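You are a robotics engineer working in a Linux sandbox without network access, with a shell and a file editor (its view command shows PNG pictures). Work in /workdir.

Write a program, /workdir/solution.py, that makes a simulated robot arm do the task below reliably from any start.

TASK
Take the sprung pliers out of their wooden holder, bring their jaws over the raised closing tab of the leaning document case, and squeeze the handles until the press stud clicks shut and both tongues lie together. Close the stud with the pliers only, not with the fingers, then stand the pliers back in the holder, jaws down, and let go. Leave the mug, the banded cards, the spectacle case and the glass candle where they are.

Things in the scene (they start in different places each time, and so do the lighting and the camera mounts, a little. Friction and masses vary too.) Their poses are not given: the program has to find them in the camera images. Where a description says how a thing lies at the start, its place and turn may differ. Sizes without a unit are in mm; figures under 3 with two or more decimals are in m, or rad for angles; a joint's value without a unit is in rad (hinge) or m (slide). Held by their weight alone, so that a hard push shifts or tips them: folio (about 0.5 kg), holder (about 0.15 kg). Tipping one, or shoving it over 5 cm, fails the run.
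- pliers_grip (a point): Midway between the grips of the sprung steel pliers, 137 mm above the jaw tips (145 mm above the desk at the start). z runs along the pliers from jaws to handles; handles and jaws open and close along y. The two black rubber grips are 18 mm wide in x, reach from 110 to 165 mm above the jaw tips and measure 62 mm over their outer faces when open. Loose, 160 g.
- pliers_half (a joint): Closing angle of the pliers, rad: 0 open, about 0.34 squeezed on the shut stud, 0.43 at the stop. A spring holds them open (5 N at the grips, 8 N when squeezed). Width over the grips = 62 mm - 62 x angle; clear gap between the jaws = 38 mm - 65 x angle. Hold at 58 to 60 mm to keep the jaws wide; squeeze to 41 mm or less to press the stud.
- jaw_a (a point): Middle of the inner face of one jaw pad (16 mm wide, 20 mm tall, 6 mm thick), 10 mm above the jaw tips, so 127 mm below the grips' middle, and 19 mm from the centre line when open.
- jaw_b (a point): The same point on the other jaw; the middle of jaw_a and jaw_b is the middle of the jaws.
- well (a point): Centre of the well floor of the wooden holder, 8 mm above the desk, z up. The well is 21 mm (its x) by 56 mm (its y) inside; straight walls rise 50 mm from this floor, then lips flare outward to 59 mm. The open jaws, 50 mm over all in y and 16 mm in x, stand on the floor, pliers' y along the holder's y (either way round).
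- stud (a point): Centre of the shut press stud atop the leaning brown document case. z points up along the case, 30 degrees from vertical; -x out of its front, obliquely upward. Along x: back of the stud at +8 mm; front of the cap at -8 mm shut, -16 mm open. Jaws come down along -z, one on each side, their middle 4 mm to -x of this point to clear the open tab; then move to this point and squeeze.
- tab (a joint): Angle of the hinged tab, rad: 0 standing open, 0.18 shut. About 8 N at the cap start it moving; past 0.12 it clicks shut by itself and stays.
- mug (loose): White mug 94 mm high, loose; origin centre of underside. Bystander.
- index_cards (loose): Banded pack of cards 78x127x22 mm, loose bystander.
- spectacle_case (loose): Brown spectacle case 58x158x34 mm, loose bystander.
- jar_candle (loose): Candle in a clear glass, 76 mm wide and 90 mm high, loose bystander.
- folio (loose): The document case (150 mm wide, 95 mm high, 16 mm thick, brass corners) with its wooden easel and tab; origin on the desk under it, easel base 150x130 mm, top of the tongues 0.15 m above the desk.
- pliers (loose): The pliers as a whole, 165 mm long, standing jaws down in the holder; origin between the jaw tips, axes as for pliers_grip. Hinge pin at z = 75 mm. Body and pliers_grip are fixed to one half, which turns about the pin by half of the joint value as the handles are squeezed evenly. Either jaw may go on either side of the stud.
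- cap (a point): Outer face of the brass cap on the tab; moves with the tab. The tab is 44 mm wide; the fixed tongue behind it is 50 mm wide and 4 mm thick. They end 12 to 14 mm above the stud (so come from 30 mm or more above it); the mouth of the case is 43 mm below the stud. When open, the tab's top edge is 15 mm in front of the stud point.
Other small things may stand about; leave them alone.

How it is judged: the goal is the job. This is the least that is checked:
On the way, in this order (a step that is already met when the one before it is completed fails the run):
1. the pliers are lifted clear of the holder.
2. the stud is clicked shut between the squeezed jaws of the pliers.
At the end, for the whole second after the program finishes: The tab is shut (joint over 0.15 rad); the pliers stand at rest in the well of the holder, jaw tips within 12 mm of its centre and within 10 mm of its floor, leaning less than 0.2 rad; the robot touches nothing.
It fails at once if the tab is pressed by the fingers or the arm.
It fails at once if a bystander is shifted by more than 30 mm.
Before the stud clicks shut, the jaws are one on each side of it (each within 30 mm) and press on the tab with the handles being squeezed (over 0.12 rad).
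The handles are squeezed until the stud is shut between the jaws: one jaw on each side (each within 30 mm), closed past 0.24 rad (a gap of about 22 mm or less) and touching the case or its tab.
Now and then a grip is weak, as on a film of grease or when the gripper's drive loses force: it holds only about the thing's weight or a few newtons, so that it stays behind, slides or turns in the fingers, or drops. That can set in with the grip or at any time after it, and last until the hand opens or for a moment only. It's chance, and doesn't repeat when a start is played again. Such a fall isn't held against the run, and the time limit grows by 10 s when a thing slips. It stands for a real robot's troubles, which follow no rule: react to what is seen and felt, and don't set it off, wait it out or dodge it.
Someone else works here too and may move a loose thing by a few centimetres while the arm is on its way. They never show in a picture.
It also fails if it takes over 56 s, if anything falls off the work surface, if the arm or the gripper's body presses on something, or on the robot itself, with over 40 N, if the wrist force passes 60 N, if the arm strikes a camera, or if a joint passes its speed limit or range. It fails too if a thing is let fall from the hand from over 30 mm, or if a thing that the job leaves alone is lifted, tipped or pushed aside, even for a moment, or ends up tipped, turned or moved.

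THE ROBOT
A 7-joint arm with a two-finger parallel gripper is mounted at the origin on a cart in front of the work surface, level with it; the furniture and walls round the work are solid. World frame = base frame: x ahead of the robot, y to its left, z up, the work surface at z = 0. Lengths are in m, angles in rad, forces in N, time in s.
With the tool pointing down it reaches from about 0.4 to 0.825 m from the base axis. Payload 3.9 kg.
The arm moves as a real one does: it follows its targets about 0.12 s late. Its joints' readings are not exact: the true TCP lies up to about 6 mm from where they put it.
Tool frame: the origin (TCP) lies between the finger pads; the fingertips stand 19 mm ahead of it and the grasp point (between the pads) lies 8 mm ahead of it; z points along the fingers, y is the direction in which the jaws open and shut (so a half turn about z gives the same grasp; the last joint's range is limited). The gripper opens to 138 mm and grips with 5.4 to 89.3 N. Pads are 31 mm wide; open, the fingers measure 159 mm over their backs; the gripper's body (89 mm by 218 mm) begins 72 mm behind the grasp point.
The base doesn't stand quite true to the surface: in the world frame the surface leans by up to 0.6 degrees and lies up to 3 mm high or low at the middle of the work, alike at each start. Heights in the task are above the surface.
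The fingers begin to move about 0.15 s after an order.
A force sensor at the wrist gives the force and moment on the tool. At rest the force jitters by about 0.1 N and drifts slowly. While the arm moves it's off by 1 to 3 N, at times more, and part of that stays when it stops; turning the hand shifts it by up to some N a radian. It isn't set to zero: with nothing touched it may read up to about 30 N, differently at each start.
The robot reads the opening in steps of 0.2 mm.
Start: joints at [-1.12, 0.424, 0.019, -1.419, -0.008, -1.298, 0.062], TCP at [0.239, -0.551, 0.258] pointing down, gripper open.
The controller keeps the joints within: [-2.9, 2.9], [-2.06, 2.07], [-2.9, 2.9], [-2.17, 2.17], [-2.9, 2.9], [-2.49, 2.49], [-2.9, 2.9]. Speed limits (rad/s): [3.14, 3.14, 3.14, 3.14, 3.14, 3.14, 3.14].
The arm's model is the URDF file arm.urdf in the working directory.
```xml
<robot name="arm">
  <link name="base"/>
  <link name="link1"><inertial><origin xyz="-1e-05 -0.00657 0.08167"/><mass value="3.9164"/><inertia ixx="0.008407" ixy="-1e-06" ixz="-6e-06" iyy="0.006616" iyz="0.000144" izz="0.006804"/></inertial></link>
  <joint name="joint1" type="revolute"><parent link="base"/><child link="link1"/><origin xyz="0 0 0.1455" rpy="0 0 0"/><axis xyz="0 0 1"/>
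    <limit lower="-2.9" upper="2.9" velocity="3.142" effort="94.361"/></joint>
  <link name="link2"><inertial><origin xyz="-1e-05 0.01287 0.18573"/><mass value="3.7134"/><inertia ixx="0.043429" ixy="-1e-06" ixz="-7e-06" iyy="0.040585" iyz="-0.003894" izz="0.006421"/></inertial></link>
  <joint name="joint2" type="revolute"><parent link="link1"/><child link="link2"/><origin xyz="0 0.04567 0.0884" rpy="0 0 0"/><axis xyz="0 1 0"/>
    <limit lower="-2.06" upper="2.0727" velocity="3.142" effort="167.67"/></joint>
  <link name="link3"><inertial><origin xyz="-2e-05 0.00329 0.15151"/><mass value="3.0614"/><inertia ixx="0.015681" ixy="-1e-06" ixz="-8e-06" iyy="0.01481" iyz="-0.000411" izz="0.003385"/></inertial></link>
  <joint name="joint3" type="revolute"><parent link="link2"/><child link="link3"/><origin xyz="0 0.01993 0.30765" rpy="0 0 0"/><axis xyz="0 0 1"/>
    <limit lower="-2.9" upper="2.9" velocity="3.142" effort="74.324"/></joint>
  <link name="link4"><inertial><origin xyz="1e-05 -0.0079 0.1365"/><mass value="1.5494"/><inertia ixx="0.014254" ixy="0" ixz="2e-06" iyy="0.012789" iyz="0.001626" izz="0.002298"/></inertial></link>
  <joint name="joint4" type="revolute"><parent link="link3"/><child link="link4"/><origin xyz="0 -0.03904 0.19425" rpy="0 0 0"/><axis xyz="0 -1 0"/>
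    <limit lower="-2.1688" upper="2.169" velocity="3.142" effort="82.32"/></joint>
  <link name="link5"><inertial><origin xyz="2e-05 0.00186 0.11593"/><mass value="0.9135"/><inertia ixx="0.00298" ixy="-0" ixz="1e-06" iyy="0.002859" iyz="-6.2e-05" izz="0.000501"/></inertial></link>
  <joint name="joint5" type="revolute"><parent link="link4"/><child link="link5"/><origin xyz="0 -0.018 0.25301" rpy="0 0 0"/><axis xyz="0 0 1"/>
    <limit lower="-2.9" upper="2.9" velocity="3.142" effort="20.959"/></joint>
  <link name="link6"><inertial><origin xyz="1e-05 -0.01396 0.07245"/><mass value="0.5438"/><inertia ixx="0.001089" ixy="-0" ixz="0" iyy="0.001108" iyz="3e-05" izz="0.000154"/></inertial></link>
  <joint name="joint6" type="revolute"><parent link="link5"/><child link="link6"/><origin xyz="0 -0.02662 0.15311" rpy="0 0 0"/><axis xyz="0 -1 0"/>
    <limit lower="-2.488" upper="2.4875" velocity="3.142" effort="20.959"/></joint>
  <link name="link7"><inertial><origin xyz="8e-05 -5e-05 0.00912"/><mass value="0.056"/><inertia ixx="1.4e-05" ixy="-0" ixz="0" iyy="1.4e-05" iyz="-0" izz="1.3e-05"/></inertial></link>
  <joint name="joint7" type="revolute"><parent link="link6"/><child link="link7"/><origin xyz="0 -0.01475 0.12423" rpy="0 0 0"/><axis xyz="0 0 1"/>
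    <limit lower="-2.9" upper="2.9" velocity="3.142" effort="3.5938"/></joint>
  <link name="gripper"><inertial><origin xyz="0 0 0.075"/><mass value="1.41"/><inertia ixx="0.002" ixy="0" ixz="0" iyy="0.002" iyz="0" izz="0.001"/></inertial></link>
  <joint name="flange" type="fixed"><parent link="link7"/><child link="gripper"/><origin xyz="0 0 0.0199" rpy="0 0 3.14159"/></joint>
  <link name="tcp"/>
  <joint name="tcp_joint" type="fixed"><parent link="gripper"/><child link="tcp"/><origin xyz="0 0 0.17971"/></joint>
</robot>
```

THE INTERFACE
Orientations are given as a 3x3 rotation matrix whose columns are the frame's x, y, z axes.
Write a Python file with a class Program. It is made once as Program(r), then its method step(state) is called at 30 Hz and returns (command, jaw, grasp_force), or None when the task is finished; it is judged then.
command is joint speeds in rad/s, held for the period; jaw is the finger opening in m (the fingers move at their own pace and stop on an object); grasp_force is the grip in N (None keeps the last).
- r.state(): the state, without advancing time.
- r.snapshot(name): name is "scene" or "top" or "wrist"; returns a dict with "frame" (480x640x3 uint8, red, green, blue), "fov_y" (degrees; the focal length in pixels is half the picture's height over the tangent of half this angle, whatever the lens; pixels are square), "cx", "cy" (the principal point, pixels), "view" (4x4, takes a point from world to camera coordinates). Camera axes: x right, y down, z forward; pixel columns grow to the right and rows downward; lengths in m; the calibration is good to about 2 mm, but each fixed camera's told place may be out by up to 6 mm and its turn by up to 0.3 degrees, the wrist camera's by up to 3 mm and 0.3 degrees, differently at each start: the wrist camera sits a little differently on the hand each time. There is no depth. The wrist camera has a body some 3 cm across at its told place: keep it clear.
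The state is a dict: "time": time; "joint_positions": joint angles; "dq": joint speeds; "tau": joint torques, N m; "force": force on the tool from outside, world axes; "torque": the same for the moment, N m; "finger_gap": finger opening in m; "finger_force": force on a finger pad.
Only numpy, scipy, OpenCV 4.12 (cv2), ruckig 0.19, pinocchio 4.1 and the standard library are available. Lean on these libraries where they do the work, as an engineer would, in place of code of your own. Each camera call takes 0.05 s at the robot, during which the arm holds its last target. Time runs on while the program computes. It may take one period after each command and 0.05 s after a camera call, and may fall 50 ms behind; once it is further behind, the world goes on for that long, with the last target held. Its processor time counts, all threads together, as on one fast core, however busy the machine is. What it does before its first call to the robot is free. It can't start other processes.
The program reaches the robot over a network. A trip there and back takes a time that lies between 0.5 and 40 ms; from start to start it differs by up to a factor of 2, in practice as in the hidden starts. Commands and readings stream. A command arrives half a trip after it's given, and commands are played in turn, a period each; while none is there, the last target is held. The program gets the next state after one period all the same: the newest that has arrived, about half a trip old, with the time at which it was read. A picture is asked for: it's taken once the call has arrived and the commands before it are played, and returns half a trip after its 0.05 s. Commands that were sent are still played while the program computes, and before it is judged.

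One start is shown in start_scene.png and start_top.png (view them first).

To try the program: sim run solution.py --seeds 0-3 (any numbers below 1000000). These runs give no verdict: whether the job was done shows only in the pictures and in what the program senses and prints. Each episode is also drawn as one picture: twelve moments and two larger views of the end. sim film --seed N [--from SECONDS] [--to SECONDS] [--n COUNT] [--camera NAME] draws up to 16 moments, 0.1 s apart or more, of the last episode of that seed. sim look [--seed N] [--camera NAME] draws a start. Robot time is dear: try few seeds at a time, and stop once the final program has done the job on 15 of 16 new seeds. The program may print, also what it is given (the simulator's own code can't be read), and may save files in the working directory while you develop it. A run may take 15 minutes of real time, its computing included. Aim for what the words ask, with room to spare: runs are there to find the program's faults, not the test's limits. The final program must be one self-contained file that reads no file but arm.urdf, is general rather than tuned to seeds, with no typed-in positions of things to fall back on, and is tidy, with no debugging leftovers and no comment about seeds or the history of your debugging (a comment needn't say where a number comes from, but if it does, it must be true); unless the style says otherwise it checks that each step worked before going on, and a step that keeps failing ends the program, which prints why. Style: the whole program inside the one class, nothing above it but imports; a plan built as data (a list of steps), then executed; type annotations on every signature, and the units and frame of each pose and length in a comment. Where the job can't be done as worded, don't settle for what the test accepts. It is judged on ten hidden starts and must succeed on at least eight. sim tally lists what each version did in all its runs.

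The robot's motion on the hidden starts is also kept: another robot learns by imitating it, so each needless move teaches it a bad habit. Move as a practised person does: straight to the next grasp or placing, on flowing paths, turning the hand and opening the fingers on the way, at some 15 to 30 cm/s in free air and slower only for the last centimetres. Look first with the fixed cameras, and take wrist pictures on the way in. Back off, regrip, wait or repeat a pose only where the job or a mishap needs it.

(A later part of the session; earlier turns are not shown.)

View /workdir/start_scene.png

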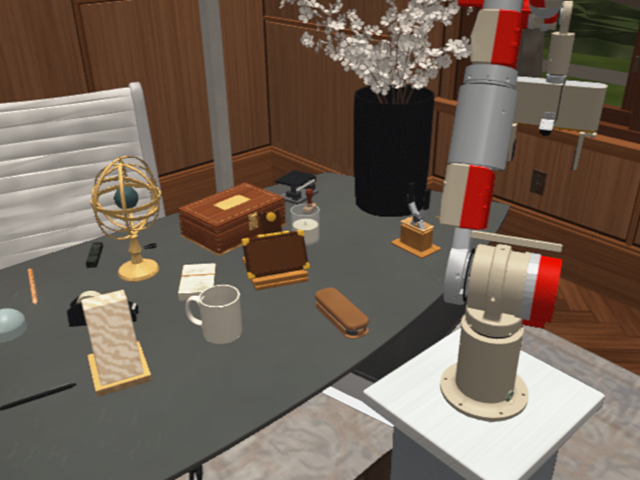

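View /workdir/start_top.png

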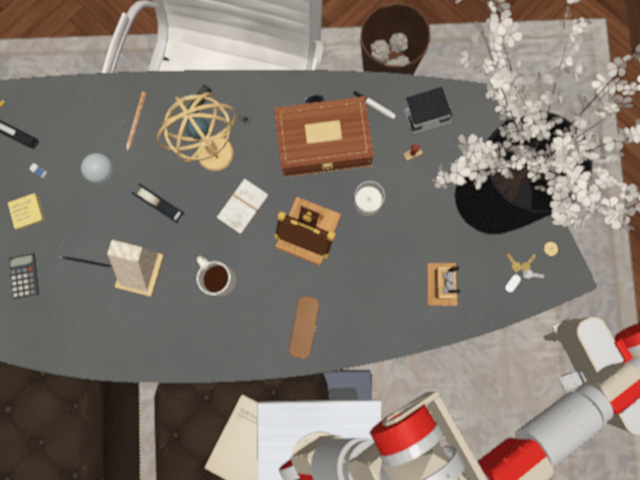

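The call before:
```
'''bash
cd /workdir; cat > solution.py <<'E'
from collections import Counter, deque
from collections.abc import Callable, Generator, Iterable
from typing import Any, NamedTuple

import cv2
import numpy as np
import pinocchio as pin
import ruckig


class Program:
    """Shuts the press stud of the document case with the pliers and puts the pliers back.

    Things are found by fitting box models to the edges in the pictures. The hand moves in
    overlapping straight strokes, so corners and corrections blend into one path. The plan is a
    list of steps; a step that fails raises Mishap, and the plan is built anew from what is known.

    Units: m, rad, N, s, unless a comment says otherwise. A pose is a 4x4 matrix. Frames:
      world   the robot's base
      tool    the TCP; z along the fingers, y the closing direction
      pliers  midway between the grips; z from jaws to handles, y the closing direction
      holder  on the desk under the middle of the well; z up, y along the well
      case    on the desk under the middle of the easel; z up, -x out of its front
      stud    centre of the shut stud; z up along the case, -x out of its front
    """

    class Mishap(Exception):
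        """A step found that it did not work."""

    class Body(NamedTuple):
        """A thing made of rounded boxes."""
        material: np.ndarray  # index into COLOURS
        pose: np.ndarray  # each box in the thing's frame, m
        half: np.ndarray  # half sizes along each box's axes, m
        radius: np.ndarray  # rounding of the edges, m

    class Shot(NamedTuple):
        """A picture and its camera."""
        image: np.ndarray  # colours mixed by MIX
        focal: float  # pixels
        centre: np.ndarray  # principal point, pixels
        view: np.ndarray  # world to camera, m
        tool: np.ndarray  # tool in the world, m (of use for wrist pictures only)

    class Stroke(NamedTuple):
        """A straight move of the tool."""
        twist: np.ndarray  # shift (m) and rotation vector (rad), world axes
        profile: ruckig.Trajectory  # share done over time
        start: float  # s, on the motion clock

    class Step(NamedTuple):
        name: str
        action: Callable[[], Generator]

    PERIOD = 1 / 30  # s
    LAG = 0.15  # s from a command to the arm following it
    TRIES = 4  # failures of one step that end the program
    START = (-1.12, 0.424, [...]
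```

```text
3 0.28 0.006 [0.84 0.27 0.34 0.97 0.25 0.32] [0.39 0.27] 151 [0.54 0.09] -19 [inf 6.6] 1.2 lean -0.12 [-0.   0.9  0.  -0.6  0.3 -2.1  2. ] [ 0.79 -0.06  0.59]
4 0.27 0.004 [0.81 0.3  0.24 0.97 0.14 0.06] [ 0.45 -0.15] 120 [0.53 0.07] -74 [inf 4.9] 0.8 lean 0.0 [-0.3  0.5  0.  -1.2  0.4 -1.7 -0.6] [ 0.62 -0.21  0.6 ]
5 0.28 0.004 [0.87 0.25 0.36 0.91 0.32 0.3 ] [0.37 0.34] 138 [ 0.45 -0.05] -64 [inf 6.1] 1.5 lean 0.0 [-0.5  0.5  0.  -1.2  0.3 -1.8  2.3] [ 0.58 -0.31  0.6 ]
6 0.27 0.004 [0.8  0.23 0.17 0.95 0.14 0.25] [0.51 0.17] 130 [ 0.51 -0.16] -68 [inf 5.9] 1.3 lean 0.0 [-0.6  0.7  0.  -0.8  0.3 -2.   2.3] [ 0.61 -0.42  0.6 ]
7 0.29 0.004 [0.84 0.21 0.12 0.96 0.09 0.16] [ 0.47 -0.15] 168 [0.54 0.05] -77 [inf 3.5] -0.0 lean 0.0 [-0.3  0.5  0.  -1.2  0.4 -1.7 -0.5] [ 0.6  -0.24  0.6 ]
8 0.28 0.004 [0.78 0.25 0.24 0.95 0.21 0.13] [0.43 0.21] 134 [ 0.49 -0.05] -47 [inf 6.1] 1.3 lean 0.0 [-0.3  0.7  0.  -0.8  0.3 -2.   2.1] [ 0.7  -0.27  0.59]
9 0.28 0.004 [0.88 0.25 0.21 0.93 0.3  0.27] [0.53 0.27] -6 [ 0.45 -0.08] -45 [5.8 inf] 0.6 lean 0.0 [-0.4  0.7  0.  -0.9  0.2 -2.   2. ] [ 0.66 -0.29  0.59]
10 0.28 0.004 [0.86 0.36 0.23 0.94 0.14 0.08] [ 0.41 -0.27] 152 [0.51 0.01] -80 [inf 3.2] -0.0 lean 0.0 [-0.4  0.5  0.  -1.3  0.4 -1.7 -0.6] [ 0.57 -0.27  0.6 ]
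11 0.28 0.004 [0.28 0.85 0.11 0.91 0.29 0.33] [0.35 0.36] 148 [ 0.43 -0.12] -92 [inf 6.6] 1.4 lean 0.0 [-0.7  0.4  0.  -1.4  0.4 -1.7  2.5] [ 0.43 -0.4   0.6 ]
12 0.27 0.004 [0.86 0.3  0.11 0.94 0.07 0.18] [0.5  0.27] 168 [ 0.49 -0.12] -38 [inf 6.1] 0.8 lean 0.0 [-0.4  0.8  0.  -0.7  0.2 -2.1  2. ] [ 0.72 -0.3   0.59]
13 0.28 0.004 [0.85 0.26 0.09 0.97 0.28 0.15] [ 0.51 -0.14] 100 [0.49 0.02] -52 [5.5 4.8] 1.2 lean 0.0 [-0.3  0.6  0.  -1.   0.3 -1.9  2.3] [ 0.67 -0.2   0.6 ]
14 0.27 0.004 [0.79 0.23 0.35 0.94 0.09 0.18] [0.33 0.29] 171 [0.57 0.04] -55 [inf 7.2] 0.9 lean 0.0 [-0.2  0.8  0.  -0.7  0.4 -2.   2.4] [ 0.74 -0.19  0.6 ]
15 0.27 0.004 [0.79 0.22 0.28 0.95 0.07 0.25] [0.53 0.19] 123 [ 0.57 -0.1 ] -95 [inf 5.8] 1.4 lean 0.0 [-0.6  0.5  0.  -1.1  0.4 -1.7  2.7] [ 0.55 -0.37  0.6 ]
16 0.27 0.004 [0.82 0.32 0.23 0.92 0.18 0.26] [ 0.4  -0.19] 155 [ 0.56 -0.04] -79 [inf 4.1] 0.1 lean 0.0 [-0.4  0.6  0.  -1.   0.4 -1.8 -0.6] [ 0.62 -0.32  0.6 ]
17 0.27 0.006 [0.83 0.26 0.21 0.95 0.12 0.28] [0.43 0.18] 128 [ 0.57 -0.12] -58 [inf 6.6] 1.4 lean -0.12 [-0.5  0.8  0.  -0.6  0.4 -2.   2.3] [ 0.67 -0.39  0.6 ]
18 0.28 0.004 [0.79 0.25 0.29 0.9  0.09 0.26] [0.4  0.21] 142 [ 0.53 -0.  ] -76 [inf 6.2] 1.2 lean 0.0 [-0.4  0.5  0.  -1.2  0.4 -1.8  2.5] [ 0.6  -0.27  0.6 ]
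19 0.27 0.004 [0.86 0.22 0.32 0.94 0.32 0.34] [0.48 0.28] 117 [0.54 0.04] -58 [inf 5.7] 1.7 lean 0.0 [-0.2  0.7  0.  -0.9  0.4 -1.9  2.4] [ 0.7 -0.2  0.6]
20 0.27 0.004 [0.83 0.19 0.24 0.97 0.32 0.14] [0.33 0.27] 111 [0.5  0.09] -34 [6.2 6.6] -1.2 lean 0.0 [-0.1  0.7  0.  -0.8  0.3 -2.  -1. ] [ 0.74 -0.08  0.6 ]
21 0.26 0.004 [0.87 0.22 0.37 0.94 0.07 0.28] [0.49 0.28] 92 [ 0.58 -0.07] -70 [5.6 6.2] -1.1 lean 0.0 [-0.4  0.8  0.  -0.7  0.4 -2.  -0.7] [ 0.68 -0.34  0.6 ]
22 0.27 0.004 [0.84 0.19 0.07 0.91 0.06 0.3 ] [0.52 0.29] 153 [ 0.46 -0.14] -51 [inf 5.8] 1.0 lean 0.0 [-0.5  0.7  0.  -0.8  0.2 -2.   2.1] [ 0.65 -0.37  0.6 ]
23 0.27 0.004 [0.81 0.23 0.3  0.96 0.18 0.23] [ 0.43 -0.13] 145 [0.47 0.05] -52 [inf 4.8] 0.4 lean 0.0 [-0.2  0.6  0.  -1.1  0.3 -1.9 -0.9] [ 0.65 -0.18  0.59]
24 0.26 0.011 [0.84 0.25 0.09 0.98 0.27 0.12] [0.41 0.15] 130 [ 0.57 -0.  ] -29 [inf 6.6] 1.3 lean -0.24 [-0.3  0.9  0.  -0.6  0.4 -2.1  2. ] [ 0.76 -0.23  0.59]
25 0.27 0.004 [0.92 0.25 0.08 0.96 0.08 0.28] [ 0.45 -0.36] 133 [ 0.47 -0.13] -61 [inf  4.] 0.2 lean 0.0 [-0.5  0.7  0.  -0.9  0.3 -2.  -1. ] [ 0.61 -0.39  0.59]
26 0.27 0.004 [0.87 0.25 0.07 0.93 0.09 0.14] [0.4  0.31] 111 [ 0.53 -0.1 ] -54 [6.4 6.8] -1.2 lean 0.0 [-0.4  0.8  0.  -0.6  0.3 -2.1 -0.9] [ 0.71 -0.33  0.6 ]
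27 0.26 0.003 [0.87 0.22 0.34 0.91 0.07 0.27] [ 0.53 -0.33] 127 [ 0.47 -0.12] -77 [inf 3.8] 0.4 lean 0.0 [-0.6  0.6  0.  -1.1  0.4 -1.8 -0.8] [ 0.54 -0.4   0.6 ]
28 0.27 0.004 [0.82 0.27 0.05 0.97 0.06 0.08] [ 0.4  -0.12] 12 [ 0.58 -0.04] -60 [5.3 6.9] -0.4 lean 0.0 [-0.4  0.9  0.  -0.6  0.4 -2.1 -0.7] [ 0.73 -0.3   0.6 ]
29 0.28 0.004 [0.81 0.27 0.32 0.94 0.29 0.15] [0.44 0.22] 137 [ 0.55 -0.07] -81 [inf 6.2] 1.3 lean 0.0 [-0.5  0.6  0.  -1.   0.4 -1.8  2.5] [ 0.6  -0.35  0.6 ]
30 0.28 0.004 [0.86 0.23 0.32 0.95 0.16 0.25] [ 0.55 -0.2 ] 143 [ 0.49 -0.04] -60 [inf 4.2] 0.4 lean 0.0 [-0.4  0.6  0.  -1.   0.3 -1.9 -0.9] [ 0.63 -0.29  0.6 ]
31 0.26 0.010 [0.87 0.28 0.09 0.95 0.07 0.26] [ 0.49 -0.35] 117 [0.59 0.03] -41 [inf  5.] 0.5 lean -0.24 [-0.3  0.8  0.  -0.6  0.5 -2.  -0.9] [ 0.74 -0.24  0.58]
32 0.26 0.004 [0.85 0.23 0.37 0.96 0.24 0.12] [0.55 0.24] 140 [0.5  0.01] -58 [inf 5.4] 1.2 lean 0.0 [-0.3  0.6  0.  -1.   0.3 -1.9  2.3] [ 0.66 -0.23  0.59]
33 0.27 0.004 [0.83 0.22 0.3  0.93 0.12 0.34] [ 0.34 -0.34] 141 [0.56 0.04] -68 [inf 3.8] 0.0 lean 0.0 [-0.3  0.6  0.  -1.   0.4 -1.8 -0.6] [ 0.67 -0.22  0.6 ]
34 0.29 0.004 [0.85 0.27 0.33 0.97 0.05 0.27] [0.53 0.18] 137 [ 0.47 -0.08] -85 [inf 5.6] 1.2 lean 0.0 [-0.6  0.4  0.  -1.3  0.4 -1.7  2.5] [ 0.49 -0.37  0.6 ]
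35 0.28 0.004 [0.87 0.24 0.12 0.95 0.25 0.24] [0.38 0.34] 11 [ 0.48 -0.15] -69 [6.8 inf] 0.6 lean 0.0 [-0.6  0.7  0.  -0.9  0.3 -1.9 -0.9] [ 0.58 -0.42  0.6 ]
36 0.28 0.004 [0.81 0.2  0.29 0.93 0.15 0.34] [ 0.43 -0.24] 128 [ 0.47 -0.02] -57 [inf 4.7] 0.5 lean 0.0 [-0.4  0.6  0.  -1.1  0.3 -1.9 -0.9] [ 0.63 -0.26  0.6 ]
37 0.28 0.004 [0.87 0.27 0.38 0.94 0.3  0.3 ] [ 0.48 -0.31] 87 [ 0.46 -0.04] -50 [5.3 4.4] 1.1 lean 0.0 [-0.4  0.6  0.  -1.   0.3 -1.9  2.1] [ 0.65 -0.27  0.59]
38 0.27 0.004 [0.83 0.24 0.31 0.93 0.27 0.32] [0.48 0.26] 129 [0.45 0.01] -53 [inf 5.3] 1.5 lean 0.0 [-0.3  0.5  0.  -1.2  0.3 -1.9  2.3] [ 0.63 -0.21  0.6 ]
39 0.25 0.003 [0.86 0.23 0.31 0.96 0.29 0.24] [0.4  0.23] 125 [0.52 0.03] -67 [inf  6.] 1.6 lean 0.0 [-0.3  0.6  0.  -1.1  0.4 -1.8  2.5] [ 0.63 -0.23  0.6 ]
40 0.26 0.004 [0.81 0.22 0.26 0.94 0.33 0.26] [0.44 0.21] 124 [ 0.47 -0.03] -76 [inf 5.7] 1.5 lean 0.0 [-0.5  0.5  0.  -1.3  0.4 -1.8  2.5] [ 0.54 -0.31  0.6 ]
41 0.26 0.004 [0.85 0.25 0.11 0.96 0.11 0.3 ] [0.5  0.23] 112 [0.47 0.02] -50 [5.2 5.2] -1.5 lean 0.0 [-0.3  0.6  0.  -1.1  0.3 -1.9 -0.9] [ 0.66 -0.2   0.59]
42 0.26 0.004 [0.79 0.25 0.36 0.95 0.15 0.31] [ 0.32 -0.26] 122 [0.44 0.03] -33 [inf 5.4] 0.4 lean 0.0 [-0.1  0.6  0.  -1.   0.2 -2.  -1.1] [ 0.69 -0.13  0.59]
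43 0.26 0.006 [0.85 0.22 0.09 0.97 0.06 0.25] [ 0.36 -0.31] 103 [ 0.55 -0.17] -53 [7.5 5.9] 0.7 lean -0.12 [-0.5  0.9  0.  -0.5  0.4 -2.2  2.1] [ 0.67 -0.44  0.59]
44 0.26 0.004 [0.8  0.22 0.24 0.95 0.14 0.27] [ 0.41 -0.16] 124 [0.53 0.01] -38 [inf  6.] 0.7 lean 0.0 [-0.2  0.8  0.  -0.7  0.3 -2.1  2.2] [ 0.76 -0.17  0.6 ]
45 0.26 0.004 [0.85 0.34 0.1  0.94 0.32 0.27] [0.43 0.24] 121 [ 0.54 -0.12] -72 [inf 6.4] 1.6 lean 0.0 [-0.5  0.7  0.  -0.8  0.4 -2.   2.4] [ 0.63 -0.39  0.6 ]
46 0.26 0.017 [0.82 0.25 0.1  0.96 0.15 0.06] [ 0.46 -0.22] 134 [ 0.62 -0.04] -28 [inf inf] 2.8 lean 0.0 [-0.1  1.   0.  -0.6  0.2 -2.   0.4] [ 0.82 -0.14  0.49]
47 0.26 0.004 [0.86 0.3  0.34 0.96 0.08 0.16] [ 0.56 -0.24] -5 [0.58 0.01] -78 [2.9 inf] -0.2 lean 0.0 [-0.4  0.6  0.  -1.   0.4 -1.8 -0.5] [ 0.65 -0.26  0.6 ]
48 0.26 0.004 [0.82 0.21 0.27 0.93 0.3  0.33] [0.45 0.16] 145 [ 0.41 -0.09] -50 [inf 5.6] 1.0 lean 0.0 [-0.4  0.6  0.  -1.1  0.2 -1.9  2.1] [ 0.6  -0.31  0.59]
49 0.26 0.004 [0.84 0.25 0.33 0.97 0.29 0.31] [0.37 0.28] 139 [0.51 0.08] -60 [inf 6.1] 1.4 lean 0.0 [-0.2  0.6  0.  -1.1  0.4 -1.8  2.5] [ 0.66 -0.16  0.6 ]
50 0.26 0.010 [0.85 0.31 0.1  0.97 0.15 0.14] [ 0.39 -0.21] 138 [ 0.6  -0.08] -42 [inf  6.] 0.3 lean -0.24 [-0.4  0.9  0.  -0.5  0.5 -2.1 -1. ] [ 0.73 -0.34  0.58]
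51 0.26 0.003 [0.83 0.2  0.4  0.96 0.07 0.19] [0.42 0.26] 142 [ 0.57 -0.06] -69 [inf 6.7] 1.3 lean 0.0 [-0.4  0.8  0.  -0.8  0.4 -2.   2.5] [ 0.68 -0.34  0.59]
52 0.25 0.004 [0.88 0.25 0.27 0.98 0.26 0.13] [ 0.49 -0.29] 109 [0.47 0.11] -70 [6.4 4.3] 0.8 lean 0.0 [-0.2  0.4  0.  -1.4  0.4 -1.7 -0.6] [ 0.57 -0.16  0.59]
53 0.25 0.003 [0.86 0.28 0.22 0.94 0.16 0.28] [0.54 0.23] 127 [ 0.48 -0.01] -62 [inf 5.2] 1.4 lean 0.0 [-0.4  0.6  0.  -1.1  0.3 -1.8  2.3] [ 0.62 -0.26  0.6 ]
54 0.25 0.003 [0.79 0.26 0.34 0.96 0.35 0.42] [0.39 0.22] 151 [0.48 0.05] -42 [inf 6.1] 1.1 lean 0.0 [-0.2  0.7  0.  -1.   0.3 -2.   2.2] [ 0.7  -0.15  0.59]
55 0.26 0.004 [0.84 0.28 0.34 0.95 0.18 0.24] [0.38 0.24] 172 [0.5  0.03] -74 [inf 6.1] 0.7 lean 0.0 [-0.4  0.5  0.  -1.2  0.4 -1.7 -0.6] [ 0.59 -0.25  0.59]
56 0.26 0.004 [0.83 0.24 0.33 0.95 0.14 0.31] [ 0.51 -0.18] 151 [0.46 0.01] -38 [inf 4.5] 0.2 lean 0.0 [-0.2  0.6  0.  -1.   0.2 -2.  -1.1] [ 0.68 -0.17  0.59]
57 0.25 0.006 [0.82 0.23 0.11 0.92 0.07 0.31] [0.38 0.31] -5 [ 0.57 -0.14] -59 [7.3 inf] 0.8 lean -0.12 [-0.5  0.9  0.  -0.6  0.4 -2.1  2.3] [ 0.67 -0.41  0.6 ]
58 0.26 0.010 [0.88 0.21 0.08 0.97 0.06 0.08] [ 0.51 -0.31] 146 [ 0.61 -0.01] -46 [inf 4.3] 0.1 lean -0.24 [-0.4  0.9  0.  -0.6  0.5 -2.  -0.9] [ 0.73 -0.29  0.58]
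59 0.26 0.003 [0.82 0.23 0.4  0.94 0.34 0.27] [0.54 0.14] 136 [ 0.48 -0.11] -81 [inf 5.6] 1.1 lean 0.0 [-0.6  0.6  0.  -1.1  0.4 -1.8  2.4] [ 0.53 -0.4   0.59]
60 0.26 0.003 [0.83 0.23 0.21 0.95 0.26 0.24] [ 0.56 -0.18] -6 [0.48 0.02] -27 [4.3 inf] -0.1 lean 0.0 [-0.1  0.7  0.  -0.8  0.2 -2.1 -1.1] [ 0.74 -0.11  0.6 ]
61 0.26 0.004 [0.88 0.25 0.08 0.96 0.24 0.21] [ 0.55 -0.26] 133 [0.51 0.02] -22 [inf 5.2] 0.4 lean 0.0 [-0.1  0.8  0.  -0.6  0.2 -2.2  2. ] [ 0.78 -0.08  0.6 ]
62 0.26 0.003 [0.88 0.28 0.38 0.96 0.2  0.29] [0.36 0.3 ] 143 [ 0.55 -0.11] -93 [inf 6.7] 1.4 lean 0.0 [-0.6  0.5  0.  -1.1  0.4 -1.7  2.6] [ 0.54 -0.39  0.6 ]
```

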